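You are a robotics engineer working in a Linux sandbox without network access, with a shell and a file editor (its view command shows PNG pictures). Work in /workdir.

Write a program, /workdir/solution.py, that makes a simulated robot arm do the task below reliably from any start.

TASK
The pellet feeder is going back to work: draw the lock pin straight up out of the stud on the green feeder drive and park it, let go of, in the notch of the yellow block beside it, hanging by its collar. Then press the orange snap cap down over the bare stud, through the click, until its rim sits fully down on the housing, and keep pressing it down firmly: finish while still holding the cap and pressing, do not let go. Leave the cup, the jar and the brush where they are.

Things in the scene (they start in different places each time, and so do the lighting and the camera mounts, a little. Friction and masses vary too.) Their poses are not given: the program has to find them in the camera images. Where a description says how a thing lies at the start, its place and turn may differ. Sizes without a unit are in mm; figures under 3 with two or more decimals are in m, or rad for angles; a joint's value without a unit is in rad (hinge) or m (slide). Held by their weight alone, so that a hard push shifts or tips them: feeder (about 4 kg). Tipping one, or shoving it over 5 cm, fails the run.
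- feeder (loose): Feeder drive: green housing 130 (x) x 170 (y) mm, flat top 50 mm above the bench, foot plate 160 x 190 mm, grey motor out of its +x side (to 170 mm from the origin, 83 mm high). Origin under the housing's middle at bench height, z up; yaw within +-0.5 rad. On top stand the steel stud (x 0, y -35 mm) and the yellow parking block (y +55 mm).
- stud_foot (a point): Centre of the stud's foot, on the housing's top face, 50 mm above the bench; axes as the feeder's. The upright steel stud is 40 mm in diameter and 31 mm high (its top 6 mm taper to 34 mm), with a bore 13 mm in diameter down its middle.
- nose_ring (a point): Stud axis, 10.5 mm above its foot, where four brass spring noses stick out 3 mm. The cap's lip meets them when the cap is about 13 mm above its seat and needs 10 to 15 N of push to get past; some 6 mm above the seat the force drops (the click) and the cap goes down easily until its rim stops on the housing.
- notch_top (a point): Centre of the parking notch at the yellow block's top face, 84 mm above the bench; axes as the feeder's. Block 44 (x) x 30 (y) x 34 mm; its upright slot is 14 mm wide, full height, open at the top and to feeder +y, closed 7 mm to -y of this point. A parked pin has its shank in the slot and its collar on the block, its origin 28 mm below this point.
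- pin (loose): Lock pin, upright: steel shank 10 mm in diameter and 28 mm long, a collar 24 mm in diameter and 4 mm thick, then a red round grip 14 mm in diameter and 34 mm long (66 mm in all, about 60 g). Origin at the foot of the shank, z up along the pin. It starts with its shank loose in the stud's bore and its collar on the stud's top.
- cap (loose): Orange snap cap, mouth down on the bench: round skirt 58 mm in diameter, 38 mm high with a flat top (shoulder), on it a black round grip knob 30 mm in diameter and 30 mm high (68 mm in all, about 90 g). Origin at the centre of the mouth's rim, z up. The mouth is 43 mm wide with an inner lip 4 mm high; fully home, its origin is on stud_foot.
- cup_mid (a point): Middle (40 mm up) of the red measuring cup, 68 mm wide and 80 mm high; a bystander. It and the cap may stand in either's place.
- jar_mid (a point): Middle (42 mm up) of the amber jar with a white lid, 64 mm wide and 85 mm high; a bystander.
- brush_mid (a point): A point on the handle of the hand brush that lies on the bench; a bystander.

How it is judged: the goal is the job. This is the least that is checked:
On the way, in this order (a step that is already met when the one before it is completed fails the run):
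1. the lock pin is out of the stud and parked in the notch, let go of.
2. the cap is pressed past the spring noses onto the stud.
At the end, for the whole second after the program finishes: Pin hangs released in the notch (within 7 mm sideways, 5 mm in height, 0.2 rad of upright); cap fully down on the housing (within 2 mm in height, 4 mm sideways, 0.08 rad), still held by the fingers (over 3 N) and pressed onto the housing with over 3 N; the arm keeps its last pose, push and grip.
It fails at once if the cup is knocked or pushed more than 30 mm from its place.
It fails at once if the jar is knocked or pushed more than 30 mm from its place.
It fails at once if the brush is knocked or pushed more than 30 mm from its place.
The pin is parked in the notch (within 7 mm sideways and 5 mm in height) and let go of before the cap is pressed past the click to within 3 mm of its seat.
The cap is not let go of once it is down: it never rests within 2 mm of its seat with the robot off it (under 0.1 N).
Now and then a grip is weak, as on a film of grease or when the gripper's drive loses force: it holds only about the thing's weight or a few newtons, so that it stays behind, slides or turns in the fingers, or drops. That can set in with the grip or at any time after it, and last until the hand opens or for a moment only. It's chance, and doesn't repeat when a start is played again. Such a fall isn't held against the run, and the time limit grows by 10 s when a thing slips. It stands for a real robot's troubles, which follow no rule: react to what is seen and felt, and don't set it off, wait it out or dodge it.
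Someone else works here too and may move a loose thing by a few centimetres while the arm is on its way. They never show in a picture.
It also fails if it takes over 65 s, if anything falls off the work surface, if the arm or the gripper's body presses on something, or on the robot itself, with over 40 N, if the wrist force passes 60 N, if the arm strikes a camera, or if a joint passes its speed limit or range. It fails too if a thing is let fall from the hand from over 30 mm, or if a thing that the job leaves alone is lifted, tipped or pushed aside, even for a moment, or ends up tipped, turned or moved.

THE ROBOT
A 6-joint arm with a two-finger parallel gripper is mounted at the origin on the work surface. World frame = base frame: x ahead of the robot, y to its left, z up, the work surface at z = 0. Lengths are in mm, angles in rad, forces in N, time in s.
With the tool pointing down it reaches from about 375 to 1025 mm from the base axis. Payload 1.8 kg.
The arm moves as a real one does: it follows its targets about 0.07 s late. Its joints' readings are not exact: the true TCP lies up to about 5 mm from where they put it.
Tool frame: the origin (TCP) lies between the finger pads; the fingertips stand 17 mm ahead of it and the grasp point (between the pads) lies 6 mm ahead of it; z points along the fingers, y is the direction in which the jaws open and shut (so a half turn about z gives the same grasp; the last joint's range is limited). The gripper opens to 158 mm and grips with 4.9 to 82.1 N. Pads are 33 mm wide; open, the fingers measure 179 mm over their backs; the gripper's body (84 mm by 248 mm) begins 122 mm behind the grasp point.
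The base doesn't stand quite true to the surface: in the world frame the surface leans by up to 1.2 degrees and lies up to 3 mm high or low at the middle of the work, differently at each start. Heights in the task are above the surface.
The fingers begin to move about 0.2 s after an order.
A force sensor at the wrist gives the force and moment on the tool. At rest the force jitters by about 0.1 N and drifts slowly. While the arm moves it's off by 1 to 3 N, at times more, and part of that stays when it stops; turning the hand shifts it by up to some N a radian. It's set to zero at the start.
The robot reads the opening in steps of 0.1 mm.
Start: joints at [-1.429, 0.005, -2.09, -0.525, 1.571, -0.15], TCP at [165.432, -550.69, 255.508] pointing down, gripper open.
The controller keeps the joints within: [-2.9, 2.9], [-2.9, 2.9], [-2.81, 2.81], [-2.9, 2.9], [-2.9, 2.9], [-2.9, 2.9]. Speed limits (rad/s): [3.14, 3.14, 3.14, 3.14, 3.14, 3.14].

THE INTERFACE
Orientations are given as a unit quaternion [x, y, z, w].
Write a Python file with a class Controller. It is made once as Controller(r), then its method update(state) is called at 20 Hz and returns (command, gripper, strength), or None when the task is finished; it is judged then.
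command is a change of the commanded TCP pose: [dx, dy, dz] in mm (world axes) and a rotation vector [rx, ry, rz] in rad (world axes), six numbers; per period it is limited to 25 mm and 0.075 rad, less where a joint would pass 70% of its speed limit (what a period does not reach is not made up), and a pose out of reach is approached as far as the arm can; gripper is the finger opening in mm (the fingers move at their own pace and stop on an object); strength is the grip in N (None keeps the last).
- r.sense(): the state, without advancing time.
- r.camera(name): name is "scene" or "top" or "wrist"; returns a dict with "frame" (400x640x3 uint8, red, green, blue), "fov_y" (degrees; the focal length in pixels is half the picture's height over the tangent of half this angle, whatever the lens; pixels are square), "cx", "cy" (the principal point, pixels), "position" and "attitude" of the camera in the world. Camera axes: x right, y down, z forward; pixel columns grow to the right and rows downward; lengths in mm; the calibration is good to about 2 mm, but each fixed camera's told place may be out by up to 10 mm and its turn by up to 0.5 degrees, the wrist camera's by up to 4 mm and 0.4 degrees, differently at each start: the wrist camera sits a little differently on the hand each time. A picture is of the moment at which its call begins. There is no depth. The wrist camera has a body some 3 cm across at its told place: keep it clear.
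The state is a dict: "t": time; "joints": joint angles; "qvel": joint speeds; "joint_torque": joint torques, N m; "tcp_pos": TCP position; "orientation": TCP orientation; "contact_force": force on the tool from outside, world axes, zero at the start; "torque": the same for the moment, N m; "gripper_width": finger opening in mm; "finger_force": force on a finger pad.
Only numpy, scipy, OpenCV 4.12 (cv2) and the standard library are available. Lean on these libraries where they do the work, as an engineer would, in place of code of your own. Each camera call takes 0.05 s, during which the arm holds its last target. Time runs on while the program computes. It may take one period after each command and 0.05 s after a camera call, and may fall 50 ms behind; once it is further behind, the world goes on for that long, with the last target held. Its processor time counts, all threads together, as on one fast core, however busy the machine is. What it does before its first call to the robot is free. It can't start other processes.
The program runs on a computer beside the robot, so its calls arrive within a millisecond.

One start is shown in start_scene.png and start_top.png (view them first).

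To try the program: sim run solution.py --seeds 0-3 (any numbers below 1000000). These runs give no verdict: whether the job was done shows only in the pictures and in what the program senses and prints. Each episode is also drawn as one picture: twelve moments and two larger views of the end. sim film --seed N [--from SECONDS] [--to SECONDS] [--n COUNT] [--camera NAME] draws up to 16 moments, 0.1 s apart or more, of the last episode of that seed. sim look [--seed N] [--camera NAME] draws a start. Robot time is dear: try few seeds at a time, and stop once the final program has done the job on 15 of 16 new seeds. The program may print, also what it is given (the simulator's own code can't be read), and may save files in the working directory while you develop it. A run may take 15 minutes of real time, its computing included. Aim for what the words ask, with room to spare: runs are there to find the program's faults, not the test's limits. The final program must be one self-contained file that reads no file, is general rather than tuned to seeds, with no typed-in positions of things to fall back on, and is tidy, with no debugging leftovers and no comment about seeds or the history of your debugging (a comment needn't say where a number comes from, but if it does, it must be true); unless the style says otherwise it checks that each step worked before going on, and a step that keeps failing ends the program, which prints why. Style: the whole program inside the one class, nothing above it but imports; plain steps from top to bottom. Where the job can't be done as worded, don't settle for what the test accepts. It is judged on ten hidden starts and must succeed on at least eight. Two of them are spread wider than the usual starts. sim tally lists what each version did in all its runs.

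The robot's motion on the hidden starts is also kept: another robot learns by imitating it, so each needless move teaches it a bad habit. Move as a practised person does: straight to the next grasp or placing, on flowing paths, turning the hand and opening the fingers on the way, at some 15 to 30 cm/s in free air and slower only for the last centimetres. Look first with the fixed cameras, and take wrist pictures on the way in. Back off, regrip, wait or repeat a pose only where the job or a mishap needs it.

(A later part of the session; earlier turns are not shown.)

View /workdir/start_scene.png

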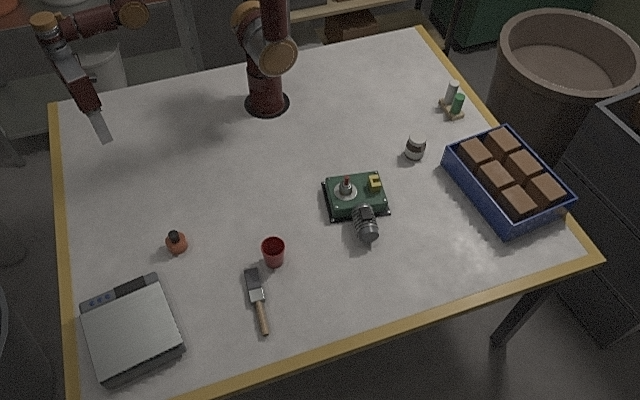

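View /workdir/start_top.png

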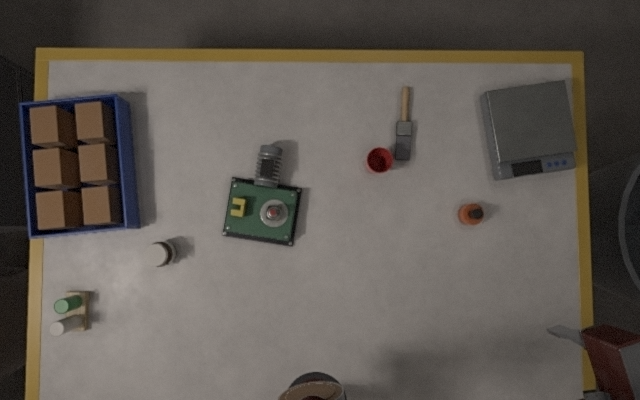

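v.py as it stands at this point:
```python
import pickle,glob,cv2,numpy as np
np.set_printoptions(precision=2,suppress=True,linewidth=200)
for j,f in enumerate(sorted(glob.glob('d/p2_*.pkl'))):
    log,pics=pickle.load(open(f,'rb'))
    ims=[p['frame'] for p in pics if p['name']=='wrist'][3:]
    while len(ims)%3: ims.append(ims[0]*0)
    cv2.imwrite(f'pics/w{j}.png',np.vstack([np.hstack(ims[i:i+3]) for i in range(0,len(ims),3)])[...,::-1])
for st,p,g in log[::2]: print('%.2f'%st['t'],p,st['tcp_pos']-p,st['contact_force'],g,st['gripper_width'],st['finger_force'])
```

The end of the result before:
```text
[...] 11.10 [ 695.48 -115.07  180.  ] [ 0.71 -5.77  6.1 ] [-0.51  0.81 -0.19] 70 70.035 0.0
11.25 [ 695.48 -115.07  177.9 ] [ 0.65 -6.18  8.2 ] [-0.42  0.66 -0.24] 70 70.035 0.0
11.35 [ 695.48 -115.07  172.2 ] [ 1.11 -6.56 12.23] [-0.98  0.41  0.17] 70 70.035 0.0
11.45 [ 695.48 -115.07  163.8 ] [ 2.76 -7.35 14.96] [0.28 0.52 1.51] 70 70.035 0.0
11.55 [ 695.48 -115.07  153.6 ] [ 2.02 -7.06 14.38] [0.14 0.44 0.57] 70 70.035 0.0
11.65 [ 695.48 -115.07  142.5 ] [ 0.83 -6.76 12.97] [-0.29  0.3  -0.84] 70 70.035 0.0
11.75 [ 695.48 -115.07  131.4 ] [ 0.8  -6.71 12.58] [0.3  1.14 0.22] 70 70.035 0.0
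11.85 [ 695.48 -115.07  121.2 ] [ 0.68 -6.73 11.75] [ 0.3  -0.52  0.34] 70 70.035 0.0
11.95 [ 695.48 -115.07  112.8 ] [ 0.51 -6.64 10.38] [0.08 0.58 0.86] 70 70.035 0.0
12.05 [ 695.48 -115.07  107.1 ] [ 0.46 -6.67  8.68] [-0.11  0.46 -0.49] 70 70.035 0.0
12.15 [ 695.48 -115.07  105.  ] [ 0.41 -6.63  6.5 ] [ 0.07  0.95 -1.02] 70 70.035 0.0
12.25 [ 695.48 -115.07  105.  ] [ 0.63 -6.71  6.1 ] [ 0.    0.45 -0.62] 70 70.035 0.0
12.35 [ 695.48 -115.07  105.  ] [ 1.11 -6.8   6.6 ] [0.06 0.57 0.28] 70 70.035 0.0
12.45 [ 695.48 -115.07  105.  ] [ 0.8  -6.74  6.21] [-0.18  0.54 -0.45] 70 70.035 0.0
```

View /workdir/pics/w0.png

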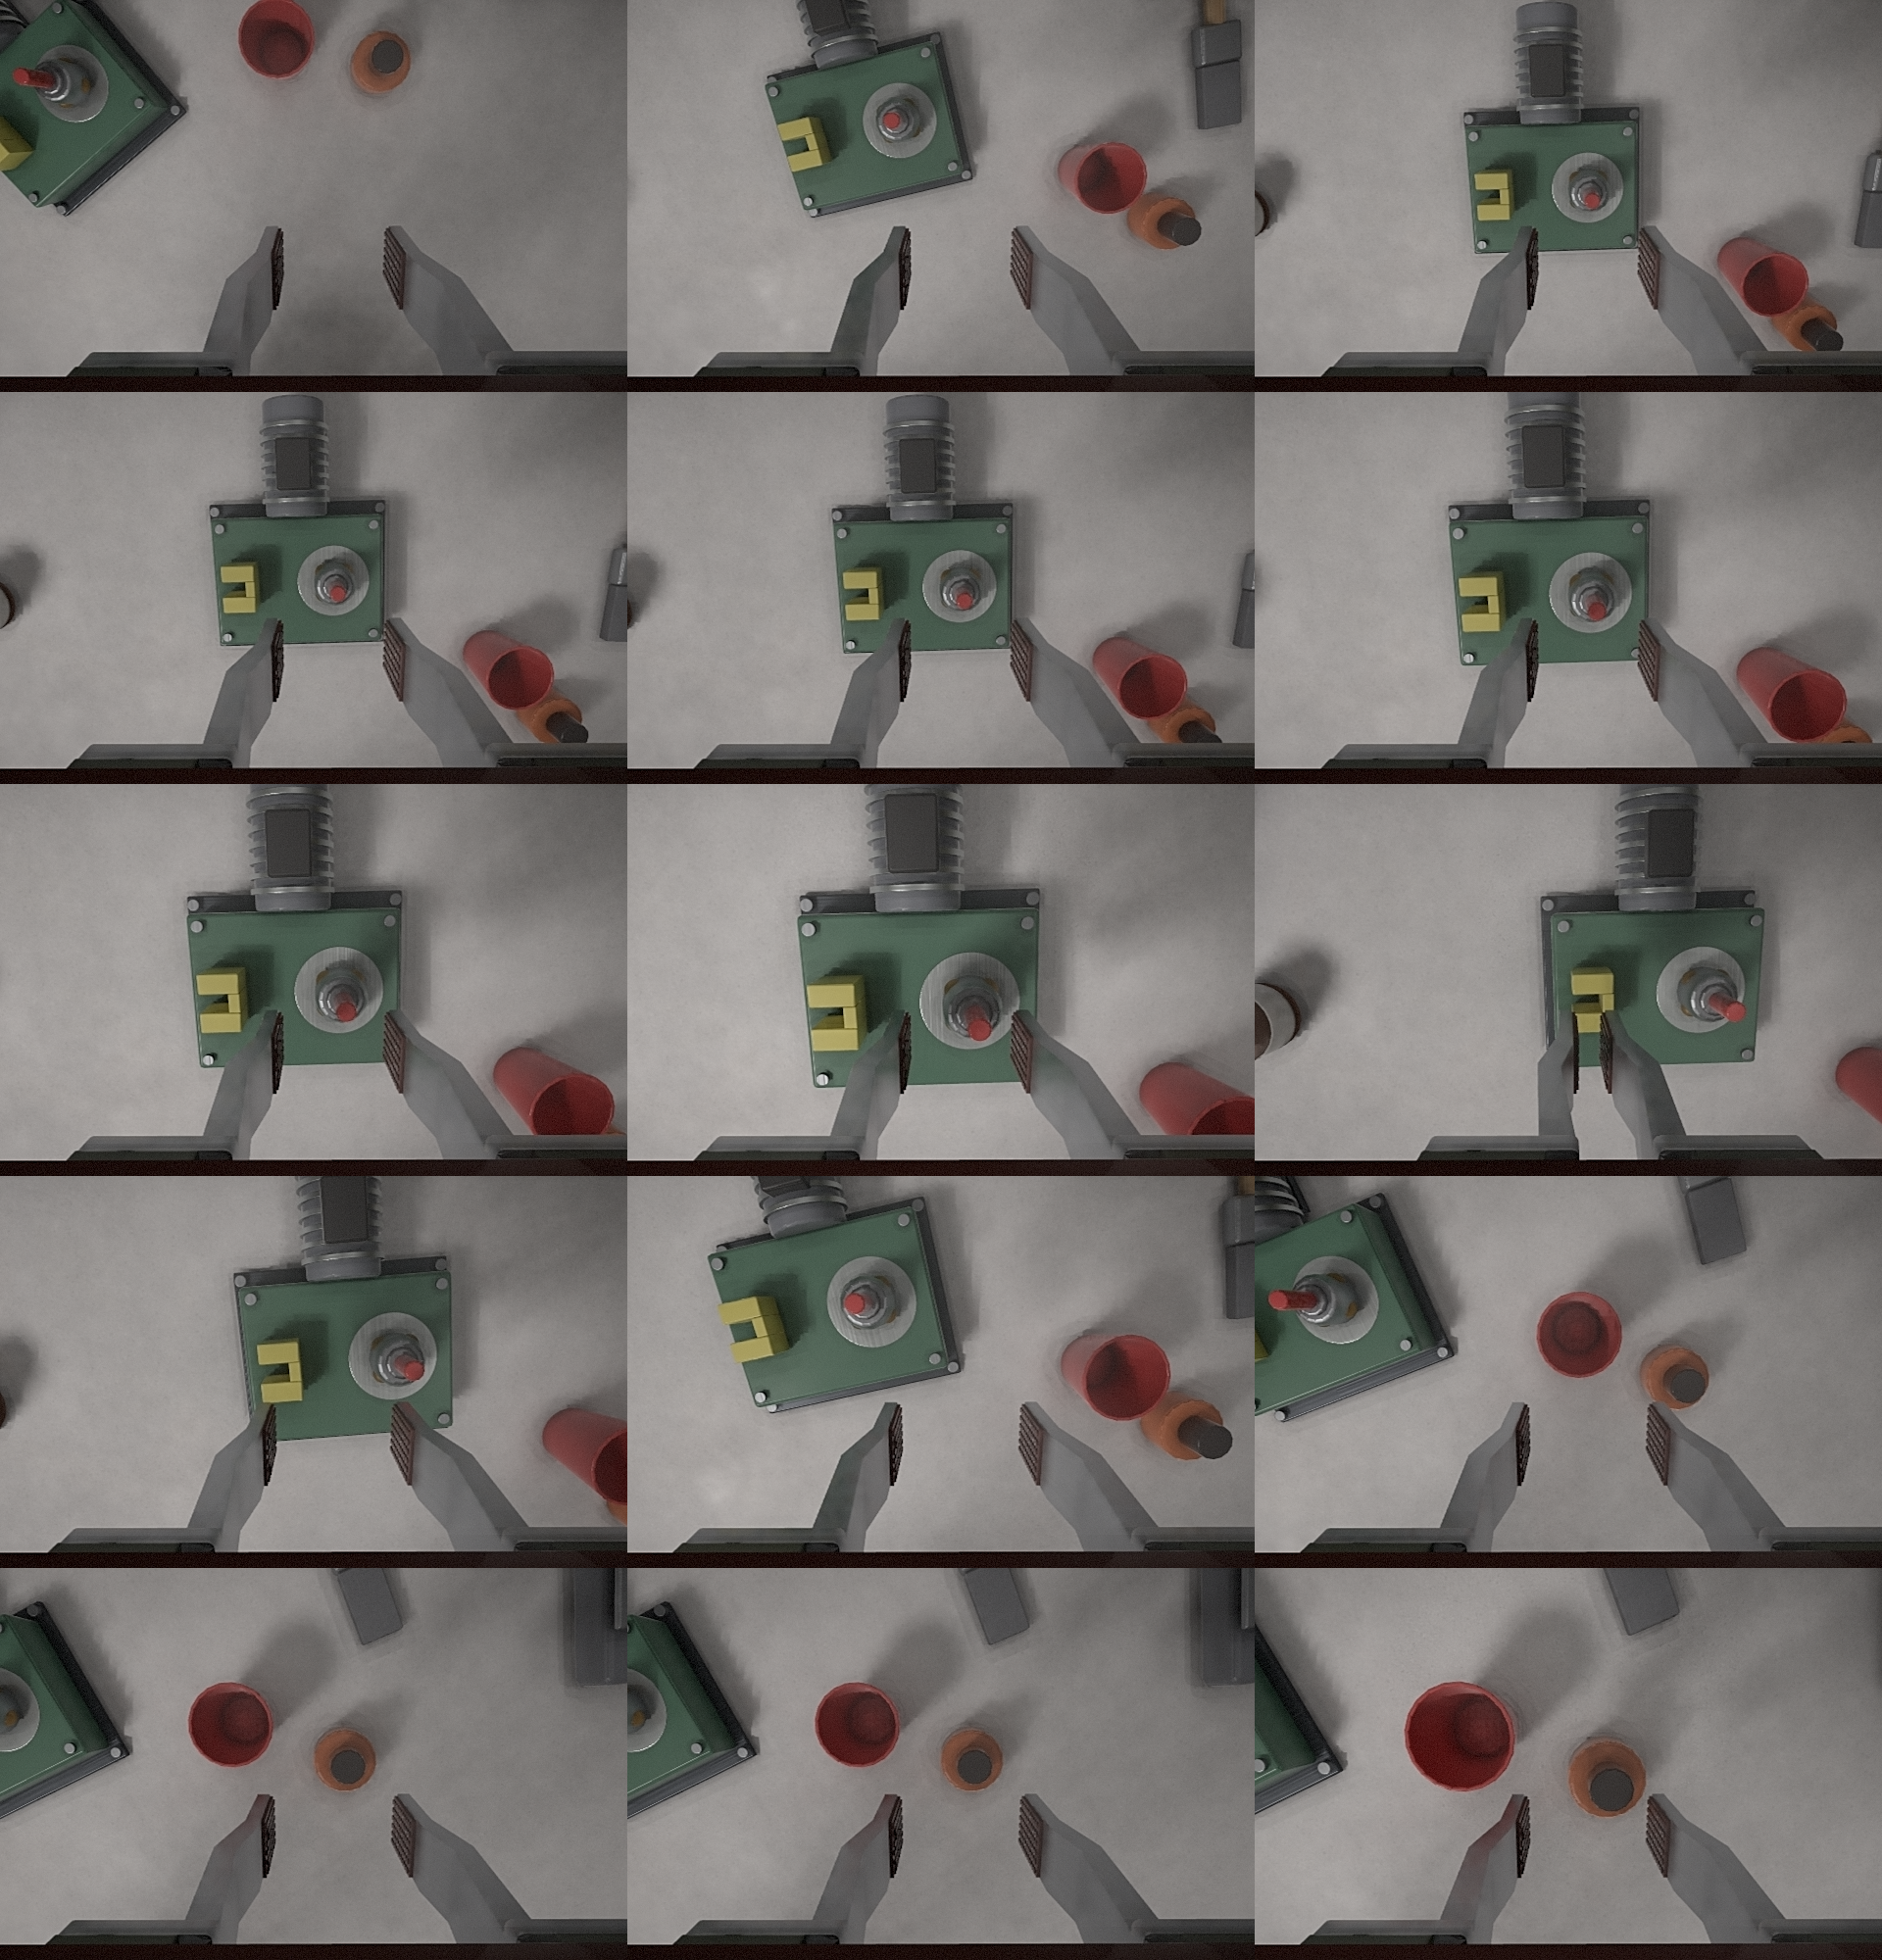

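```bash
cd /workdir; cat > v.py <<'E'
import pickle,glob,cv2,numpy as np
L=[pickle.load(open(f,'rb'))[1] for f in sorted(glob.glob('d/p2_*.pkl'))]
W=[[p for p in l if p['name']=='wrist'] for l in L]
z=lambda im,x,y,w,h,k:cv2.resize(im[y:y+h,x:x+w],None,fx=k,fy=k,interpolation=cv2.INTER_CUBIC)
a=np.hstack([z(w[10]['frame'],150,80,300,260,3) for w in W])
b=np.hstack([z(w[-1]['frame'],260,130,200,170,4.5) for w in W])
cv2.imwrite('pics/z.png',np.vstack([a,b])[...,::-1])
D=[pickle.load(open(f,'rb')) for f in sorted(glob.glob('d/start_*.pkl'))]
t=[np.hstack([z(d['wrist']['frame'],160,215,60,115,4),z(d['wrist']['frame'],465,215,60,115,4)]) for d in D]
cv2.imwrite('pics/z2.png',np.vstack([np.hstack(t[:4]),np.hstack(t[4:])])[...,::-1])
E
python3 v.py
```

View /workdir/pics/z.png

View /workdir/pics/z2.png

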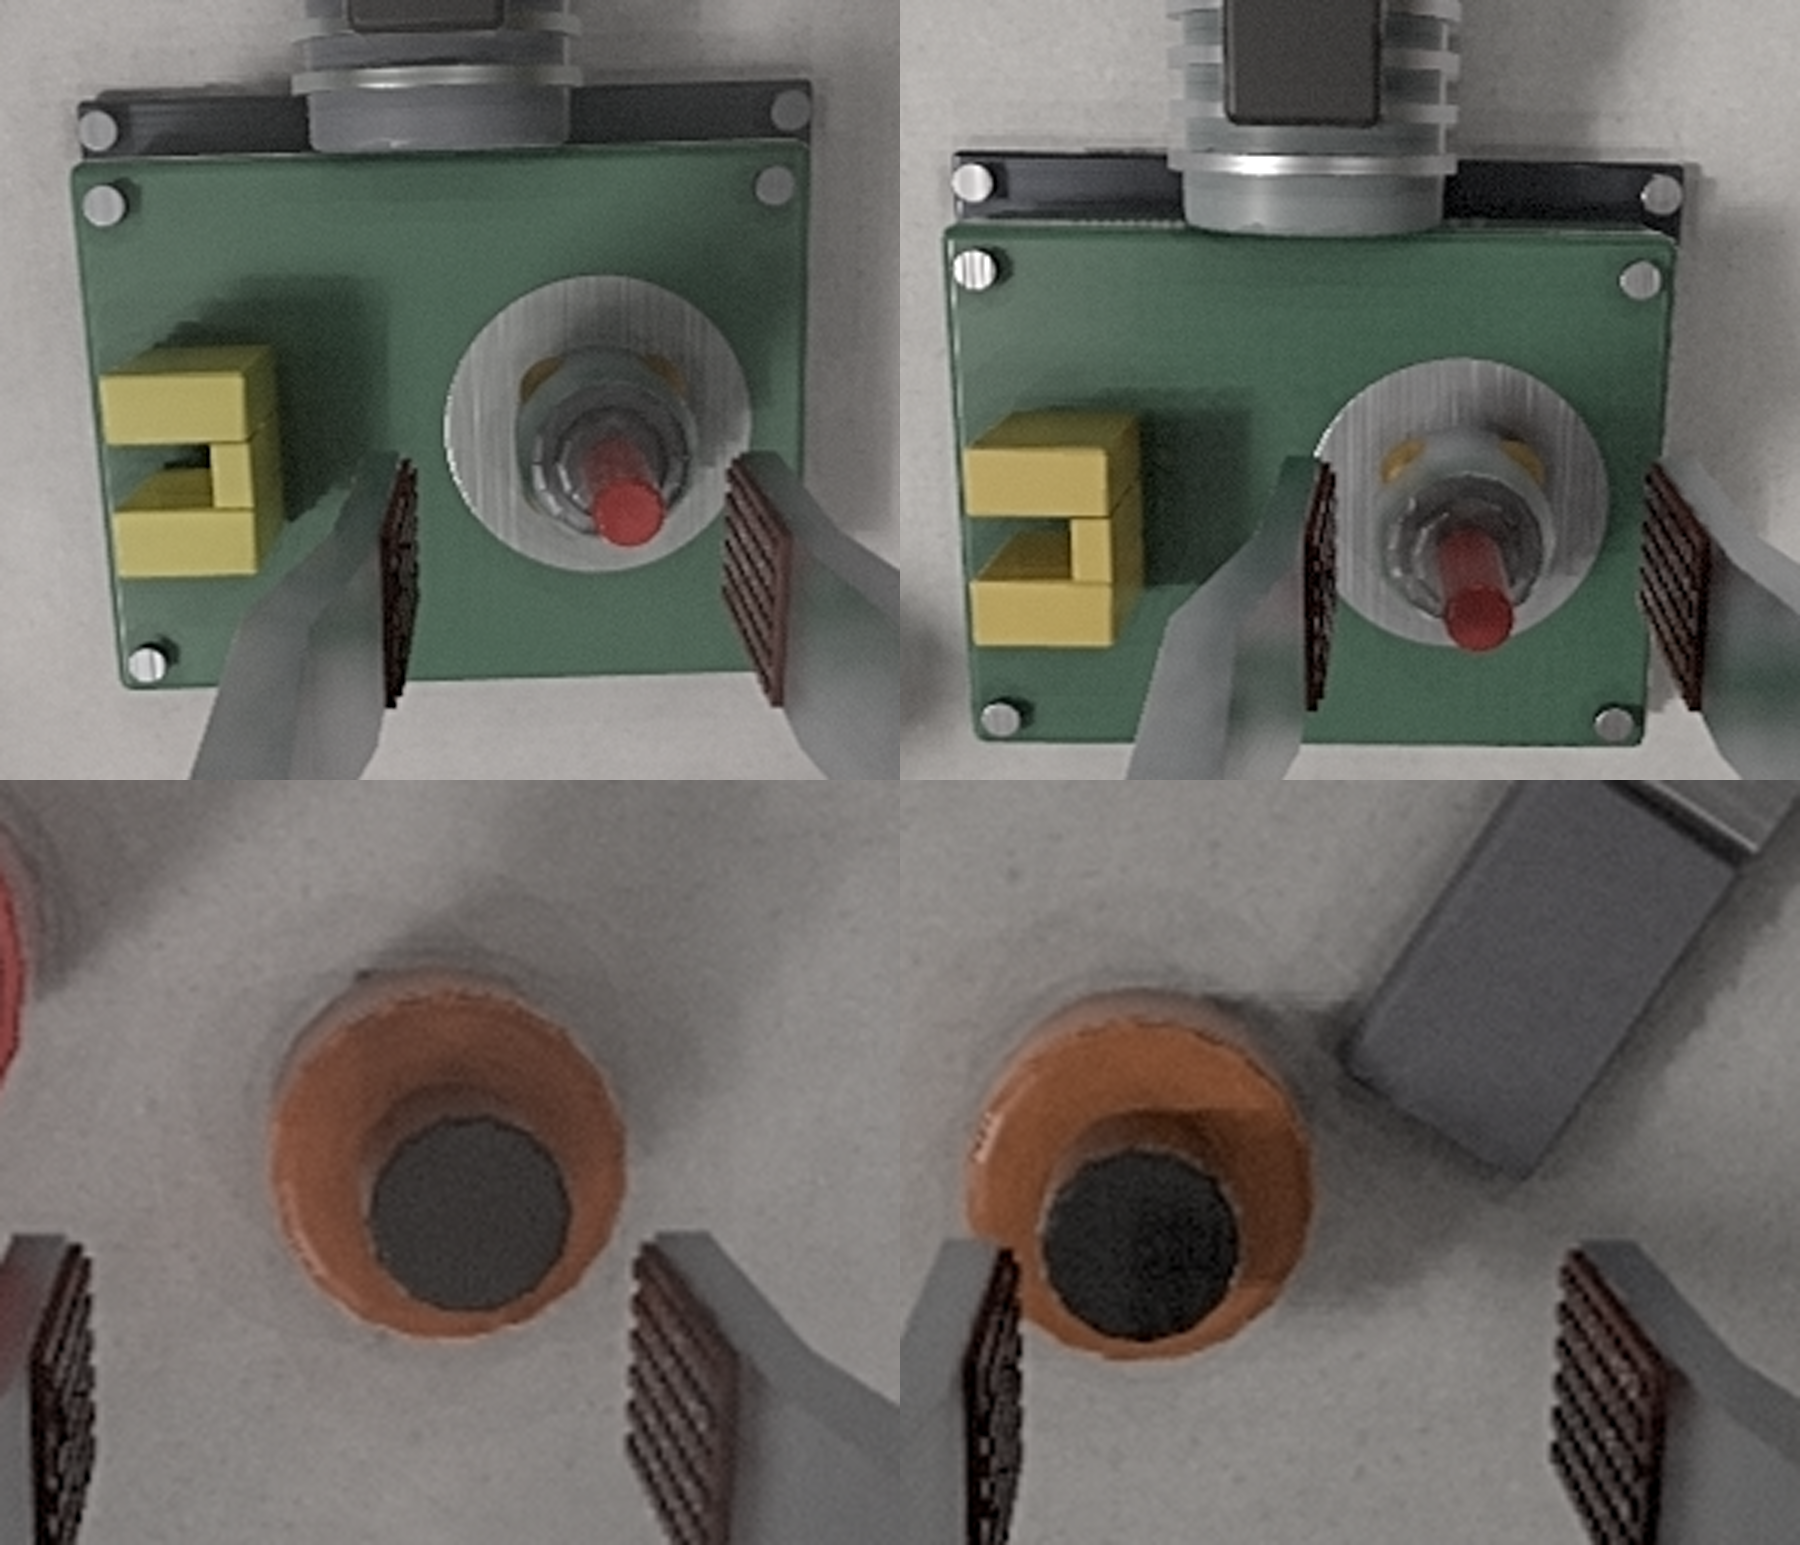

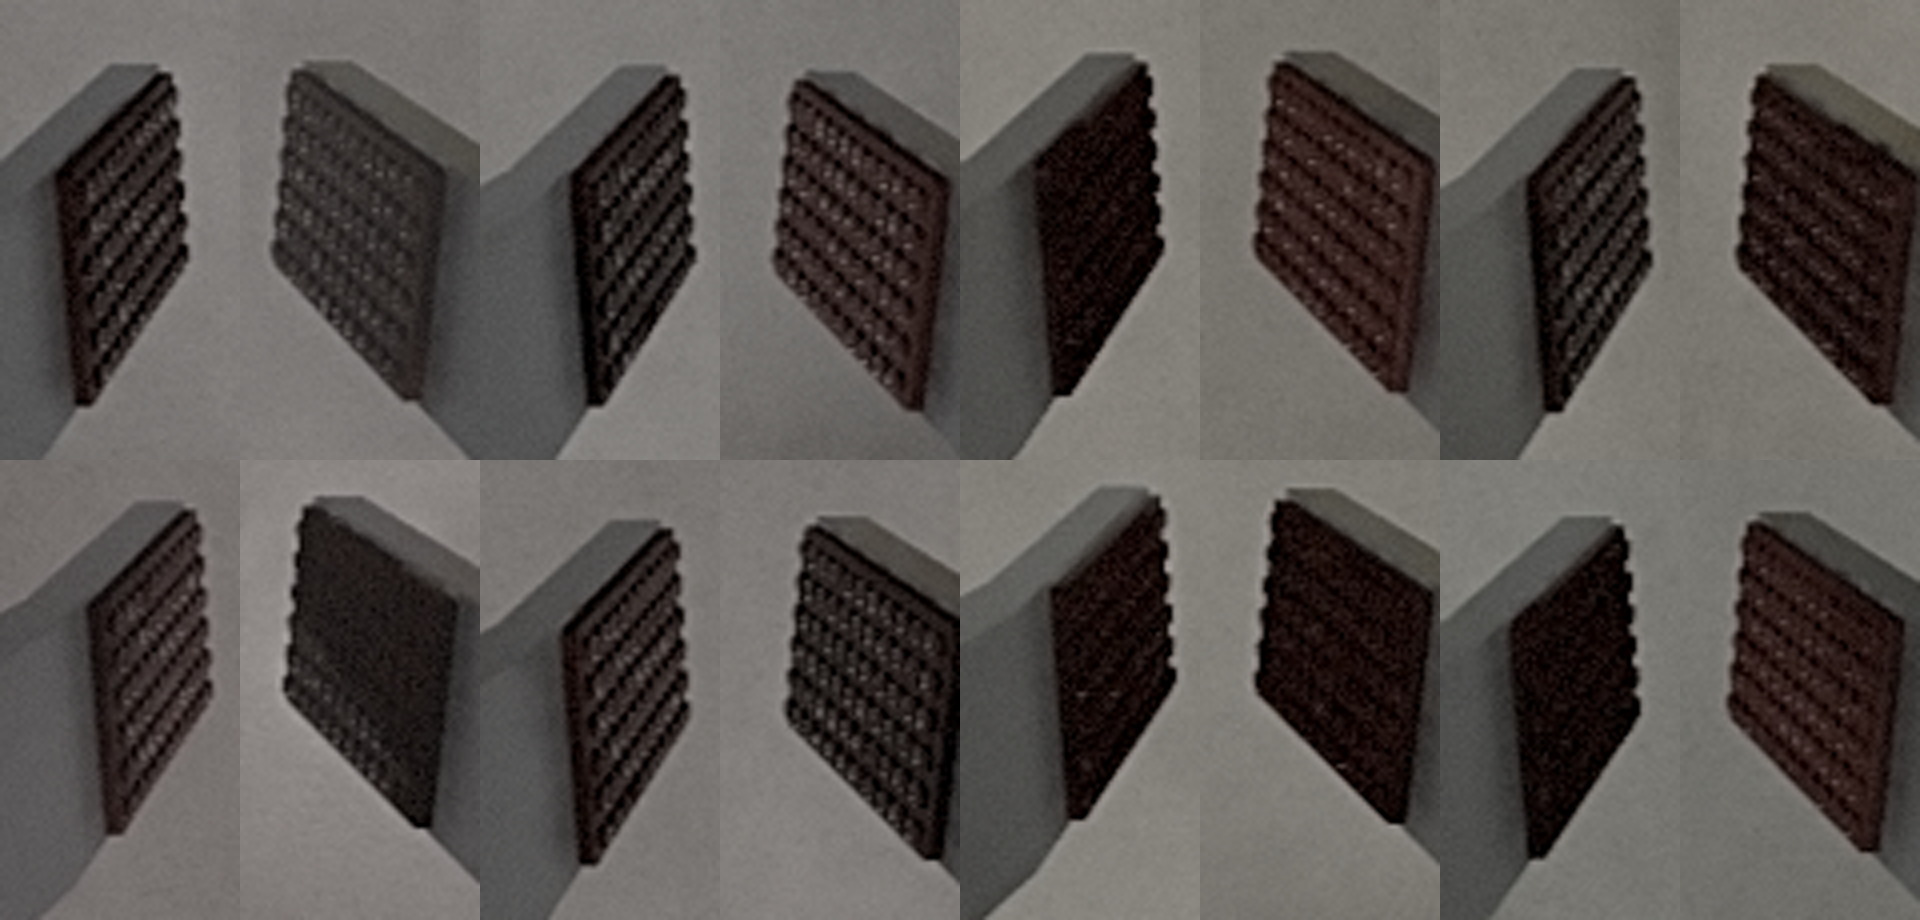

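```bash
cd /workdir; cat > cal.py <<'E'
import pickle,glob,cv2,numpy as np,time
from scipy.spatial.transform import Rotation as R
from scipy.optimize import least_squares
np.set_printoptions(precision=2,suppress=True,linewidth=200)
def proj(c,P,k=0):
    f=200/np.tan(np.radians(c['fov_y'])/2); q=(P-c['position'])@c['R']; x=q[:,:2]/q[:,2:]
    x=x*(1+k*(x**2).sum(1,keepdims=True))
    return x*f+[c['cx'],c['cy']]
def edges(c,img,P,T,w,thr):
    uv=proj(c,P); t=proj(c,P+T)-uv; t/=np.linalg.norm(t,axis=1,keepdims=True); n=np.c_[t[:,1],-t[:,0]]
    return uv,n
def search(img,uv,n,w,thr):
    s=np.arange(-w-1,w+1.1,.5); xy=(uv[:,None]+s[:,None]*n[:,None]).astype('f')
    pr=cv2.remap(img,xy,None,cv2.INTER_LINEAR,borderMode=cv2.BORDER_REPLICATE)
    g=pr[:,:-4]-pr[:,4:]; i=g.argmax(1); ok=(i>0)&(i<g.shape[1]-1); i=i.clip(1,g.shape[1]-2); r=np.arange(len(i))
    a,b,d=g[r,i-1],g[r,i],g[r,i+1]; off=s[i+2]+.25*(a-d)/np.minimum(a-2*b+d,-1e-6)
    return uv+off[:,None]*n, ok&(b>thr)
def padmodel(w,m):
    a,zt,zb,t,ins=m; P=[];O=[];T=[]
    u=np.linspace(.15,.85,12)[:,None]
    for s in(1,-1):
        y=s*(w/2+ins); y2=s*(w/2+t)
        for A,B,o in(((-a,y,zt),(a,y,zt),(0,0,1)),((-a,y,zt),(-a,y,zb),(-1,0,0)),((a,y2,zt),(a,y2,zb),(1,0,0)),((-a,y2,zb),(a,y2,zb),(0,0,-1))):
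            A=np.array(A);B=np.array(B);P.append(A+u*(B-A));O.append(0*u+o);T.append(0*u+(B-A)/np.linalg.norm(B-A))
    return np.vstack(P),np.vstack(O),np.vstack(T)
def normals(c,P,O,T):
    uv=proj(c,P); t=proj(c,P+T)-uv; t/=np.linalg.norm(t,axis=1,keepdims=True); n=np.c_[t[:,1],-t[:,0]]
    return uv,n*np.sign(((proj(c,P+O)-uv)*n).sum(1))[:,None]
MR=R.from_matrix([[0,-.973,-.2305],[1,0,0],[0,-.2305,.973]]); MP=np.array([80.3,-15.16,-210.6])
def cam(c,x):
    d=dict(c); d['position']=MP+x[:3]; d['R']=(R.from_rotvec([0,0,x[3]])*MR).as_matrix(); return d
if __name__=='__main__':
    D=[pickle.load(open(f,'rb')) for f in sorted(glob.glob('d/start_*.pkl'))]
    m=np.array([15,16,-23,2,0.]); X=np.zeros((len(D),4))
    for w in(12,8,5,3,3):
        obs=[]
        for d,x in zip(D,X):
            c=cam(d['wrist'],x); img=-cv2.GaussianBlur(cv2.morphologyEx(c['frame'][...,1],cv2.MORPH_OPEN,np.ones((3,3))).astype('f'),(0,0),.8)
            uv,n=normals(c,*padmodel(157.9,m)); e,ok=search(img,uv,n,w,5); obs.append((e,n,ok))
        def res(p):
            mm=np.r_[p[:4],0]; XX=p[4:].reshape(-1,4)
            return np.concatenate([(((proj(cam(d['wrist'],x),padmodel(157.9,mm)[0])-e)*n).sum(1))[ok] for d,x,(e,n,ok) in zip(D,XX,obs)]+[(XX/[2,2,2,.004]).ravel()*.3])
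        r=least_squares(res,np.r_[m[:4],X.ravel()],loss='soft_l1',f_scale=.5,x_scale='jac'); m[:4]=r.x[:4]; X=r.x[4:].reshape(-1,4)
        print(w,m,np.median(abs(r.fun)),[o[2].sum() for o in obs])
    print(X*[1,1,1,57.3],X.mean(0))
    t=[]
    for d,x in zip(D,X):
        c=cam(d['wrist'],x); im=cv2.resize(c['frame'],None,fx=4,fy=4)
        for p in proj(c,padmodel(157.9,m)[0]): cv2.circle(im,tuple((p*4+1.5).astype(int)),2,(0,255,0),-1)
        t.append(np.hstack([im[860:1320,640:880],im[860:1320,1860:2100]]))
    cv2.imwrite('pics/z2.png',np.vstack([np.hstack(t[:4]),np.hstack(t[4:8])])[...,::-1])
E
python3 cal.py
```

View /workdir/pics/z2.png

```text
12 [ 14.85  14.09 -29.51   2.07   0.  ] 0.1751488728420137 [np.int64(96), np.int64(96), np.int64(93), np.int64(96), np.int64(96), np.int64(84), np.int64(96), np.int64(96)]
8 [ 14.84  14.06 -29.47   2.08   0.  ] 0.1624963859342563 [np.int64(96), np.int64(96), np.int64(96), np.int64(96), np.int64(96), np.int64(96), np.int64(96), np.int64(95)]
5 [ 14.83  14.06 -29.4    2.11   0.  ] 0.15488000023569015 [np.int64(96), np.int64(96), np.int64(96), np.int64(96), np.int64(96), np.int64(96), np.int64(96), np.int64(96)]
3 [ 14.83  14.05 -29.44   2.1    0.  ] 0.15130625715050108 [np.int64(96), np.int64(96), np.int64(96), np.int64(96), np.int64(96), np.int64(96), np.int64(96), np.int64(96)]
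3 [ 14.82  14.06 -29.37   2.13   0.  ] 0.15274598303279469 [np.int64(96), np.int64(96), np.int64(96), np.int64(96), np.int64(96), np.int64(96), np.int64(96), np.int64(96)]
[[ 0.14  2.51  0.27  0.06]
 [ 1.37 -1.47 -0.78 -0.22]
 [-1.4  -0.18  1.4   0.06]
 [ 0.81 -1.03  0.58  0.09]
 [-2.2  -0.08 -3.38  0.17]
 [-1.07 -1.33  2.51  0.07]
 [-4.03 -1.46 -1.94 -0.12]
 [-0.81  0.96  0.69  0.28]] [-0.9  -0.26 -0.08  0.  ]
```

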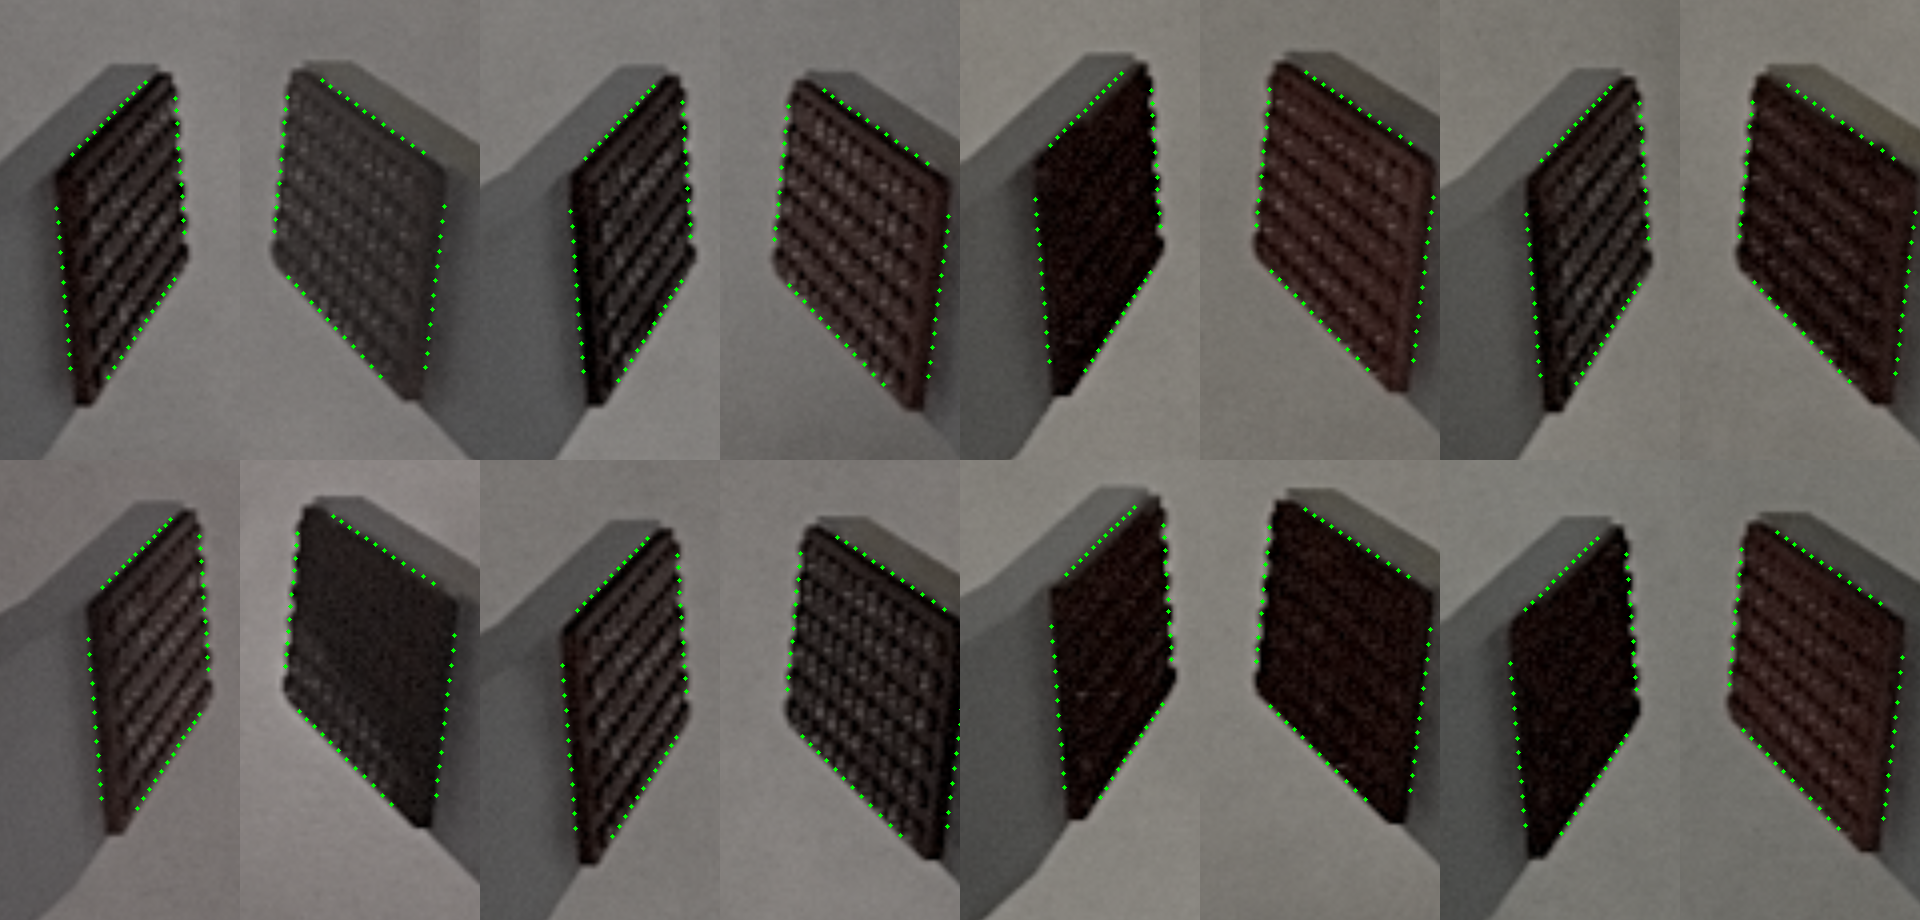

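```bash
cd /workdir; cat > cal2.py <<'E'
from cal import *
def pads(c):
    x=np.zeros(4); m=np.array([14.82,14.06,-29.4,2.1,0]); img=-cv2.GaussianBlur(cv2.morphologyEx(c['frame'][...,1],cv2.MORPH_OPEN,np.ones((3,3))).astype('f'),(0,0),.8)
    M=padmodel(c['st']['gripper_width'],m)
    for w in (12,6,3):
        uv,n=normals(cam(c,x),*M); e,ok=search(img,uv,n,w,5)
        x=least_squares(lambda x:((proj(cam(c,x),M[0])-e)*n).sum(1)[ok],x,loss='soft_l1',f_scale=.5).x
    return x
def world(c,x):
    d=dict(c); Rc=R.from_quat(c['attitude']); T=Rc*MR.inv()
    d['position']=c['position']+T.apply(x[:3]); d['R']=(T*R.from_rotvec([0,0,x[3]])*MR).as_matrix(); return d
def fmodel(eye,m):
    hx,hy,rd,zb,bx,by,zd=m; P=[];O=[];T=[];C=[]
    def seg(A,B,o,n,ch):
        u=np.linspace(.1,.9,n)[:,None];A=np.array(A,float);B=np.array(B,float);P.append(A+u*(B-A));O.append(0*u+o);T.append(0*u+(B-A)/np.linalg.norm(B-A));C.append(np.full(n,ch))
    for s in(1,-1):
        z=zb if s*eye[0]>65 else 50; seg((s*hx,-85,z),(s*hx,85,z),(s,0,0),30,0)
        z=zb if s*eye[1]>85 else 50; seg((-65,s*hy,z),(65,s*hy,z),(0,s,0),24,0)
        z=50 if s*eye[0]>22 else 84; seg((s*bx,40,z),(s*bx,70,z),(s,0,0),10,1)
        z=50 if s*(eye[1]-55)>15 else 84
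        for q in (1,-1): seg((q*7,55+s*by,z),(q*22,55+s*by,z),(0,s,0),6,1)
    a=np.linspace(0,2*np.pi,60,endpoint=False); o=np.c_[np.cos(a),np.sin(a),0*a]
    P.append(o*rd+[0,-35,zd]);O.append(-o);T.append(np.c_[-np.sin(a),np.cos(a),0*a]);C.append(np.zeros(60,int))
    return np.vstack(P),np.vstack(O),np.vstack(T),np.concatenate(C)
def rot(p): return R.from_rotvec([p[4],p[5],0]).as_matrix()@R.from_rotvec([0,0,p[3]]).as_matrix()
m=np.array([65,85,35,6,22,15,50.]); k=0
V=[]
for f,(S,yaw) in zip(sorted(glob.glob('d/p2_*.pkl')),(((557,43.6),.416),((448,150.7),-.397))):
    W=[p for p in pickle.load(open(f,'rb'))[1] if p['name']=='wrist']; x=pads(W[0]); print('mount',x,pads(W[2]),pads(W[14]))
    for c in W[4:14]:
        c=world(c,x); im=cv2.GaussianBlur(c['frame'].astype('f'),(0,0),1); c['ch']=[im[...,1]-im[...,0],(im[...,0]-im[...,2])*.5]
        c['p']=np.array([S[0]-35*np.sin(yaw),S[1]+35*np.cos(yaw),0,yaw,0,0]); V.append(c)
def look(c,w):
    p=c['p'];Q=rot(p);c['eye']=(c['position']-p[:3])@Q;P,O,T,C=fmodel(c['eye'],m)
    uv,n=normals(c,P@Q.T+p[:3],O@Q.T,T@Q.T); e=uv.copy(); ok=np.zeros(len(e),bool)
    for i in(0,1): e[C==i],ok[C==i]=search(c['ch'][i],uv[C==i],n[C==i],w,4)
    c['o']=e,n,ok
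def r1(c,p,m,k):
    e,n,ok=c['o']; return np.r_[((proj(c,fmodel(c['eye'],m)[0]@rot(p).T+p[:3],k)-e)*n).sum(1)[ok],p[4:]*30]
for c in V:
    for w in(24,12,6,3):
        look(c,w); c['p']=least_squares(lambda p:r1(c,p,m,0),c['p'],loss='cauchy',f_scale=w/6,x_scale=[1,1,1,.01,.01,.01]).x
    print(c['st']['tcp_pos'],c['p']*[1,1,1,57.3,57.3,57.3],c['o'][2].sum(),np.median(abs(r1(c,c['p'],m,0))))
def res(x): return np.concatenate([r1(c,x[8+6*i:14+6*i],x[:7],x[7]) for i,c in enumerate(V)]+[[(x[1]-85)*10]])
r=least_squares(res,np.r_[m,0,np.concatenate([c['p'] for c in V])],loss='cauchy',f_scale=.5,x_scale='jac',max_nfev=25)
print(r.x[:7],r.x[7]*100,np.median(abs(r.fun))); print(r.x[8:].reshape(-1,6)*[1,1,1,57.3,57.3,57.3])
t=[]
for c in (V[2],V[6],V[7],V[17]):
    im=cv2.resize(c['frame'],None,fx=3,fy=3); e,n,ok=c['o']; p=c['p']
    for q,ee,o in zip(proj(c,fmodel(c['eye'],m)[0]@rot(p).T+p[:3]),e,ok):
        cv2.circle(im,tuple((q*3+1).astype(int)),2,(0,255,255),-1)
        if o: cv2.circle(im,tuple((ee*3+1).astype(int)),1,(255,0,0),-1)
    t.append(im[250:1050,450:1700])
cv2.imwrite('pics/z.png',np.vstack([np.hstack(t[:2]),np.hstack(t[2:])])[...,::-1])
E
python3 cal2.py
```

View /workdir/pics/z.png

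```text
mount [0.12 2.5  0.32 0.  ] [-0.19  3.2   1.77  0.01] [-0.27  3.19  1.68  0.01]
mount [ 1.35 -1.47 -0.74 -0.  ] [ 1.11 -0.22  0.9   0.01] [ 1.21 -0.44  0.39  0.01]
[506.2  -34.44 238.87] [553.2   62.26  -2.67  25.17  -2.56  -0.28] 185 0.46643690424135664
[556.97  36.52 236.27] [552.64  62.78  -2.74  25.75  -1.15   0.05] 180 0.3682109250174781
[557.62  37.22 236.31] [552.46  62.75  -2.8   25.67  -1.18   0.12] 181 0.3272515372244546
[560.43  37.02 222.77] [552.39  62.51  -2.53  25.53  -1.32  -0.05] 176 0.34461404077912833
[558.79  36.95 180.44] [552.47  62.6   -2.35  25.34  -1.3   -0.39] 170 0.46950931762431597
[558.17  37.56 156.33] [551.82  64.02  -5.57  25.6   -0.42  -0.42] 161 0.2648245405187465
[558.03  37.41 118.29] [551.88  63.97  -4.27  25.72  -0.49   0.23] 161 0.3381789379222696
[522.39 117.76 156.65] [552.27  62.98  -3.7   25.88  -0.3    0.11] 139 0.32520440948442964
[522.79  72.2  161.83] [552.99  63.5   -2.7   25.63  -0.41  -0.3 ] 160 0.2721163580812007
[515.24 -50.   168.2 ] [552.95  63.71  -3.83  25.23  -1.94  -0.35] 177 0.32813488943596897
[410.13  58.67 238.41] [455.3  190.42  -9.47 -23.2    0.27  -0.33] 131 0.23078832669851512
[447.4  143.32 236.53] [452.   185.12  -2.25 -23.49   0.1    0.94] 176 0.4154849174514308
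[448.54 144.04 236.63] [451.86 184.86  -1.92 -23.4   -0.04   1.26] 173 0.36384561839606416
[450.73 144.29 222.21] [451.51 185.44  -3.22 -22.95   0.96   2.89] 181 0.5707601604591469
[450.03 144.28 181.05] [451.42 185.67  -1.76 -23.46   0.48   1.74] 162 0.32310766230401955
[449.22 143.97 156.57] [450.87 186.29  -1.63 -23.16   1.17   3.2 ] 157 0.47322084992170865
[448.88 144.03 118.37] [450.7  186.27  -1.62 -23.31   0.49   1.98] 136 0.5155596591658675
[482.74 225.58 156.3 ] [450.   187.35   0.06 -23.89   2.7    3.05] 154 0.32462732113390863
[511.04 184.79 163.09] [441.28 185.92 -24.29 -22.23  -1.11   0.28] 93 0.17024741546694042
[581.59  68.59 172.19] [452.19 186.37  -4.18 -23.57   3.18  -0.35] 59 0.13011336741853835
[63.73 83.78 36.03 40.36 21.75 14.64 51.76] -0.35446753603620446 0.16814426756277456
[[553.32  62.05   3.38  25.52  -0.62   0.93]
 [553.55  63.66   3.26  25.59  -0.08   0.59]
 [553.42  63.68   3.11  25.59  -0.1    0.69]
 [553.62  63.68   2.99  25.56  -0.09   0.51]
 [554.04  63.94   2.35  25.42   0.16   0.06]
 [553.95  63.95   2.14  25.5    0.22   0.16]
 [553.79  64.06   1.69  25.52   0.36   0.32]
 [552.73  65.35   2.83  25.58   0.79   0.82]
 [553.18  64.63   2.75  25.51   0.53   0.62]
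 [553.46  62.01   2.55  25.49  -0.64   0.87]
 [456.86 183.87   3.62 -23.42   0.75  -1.04]
 [456.04 183.84   3.77 -23.53   0.77  -1.16]
 [455.97 183.5    3.63 -23.51   0.39  -1.04]
 [456.02 183.42   3.54 -23.5    0.43  -1.25]
 [455.51 184.19   2.88 -23.58   0.89  -0.65]
 [455.09 184.32   3.14 -23.38   0.98  -0.3 ]
 [455.17 184.27   2.49 -23.44   0.67  -0.52]
 [455.28 186.34   5.06 -23.59   1.86  -0.57]
 [453.62 183.62  -1.3  -23.14  -0.01  -0.92]
 [454.84 184.06   1.08 -23.2    1.94  -0.05]]
```

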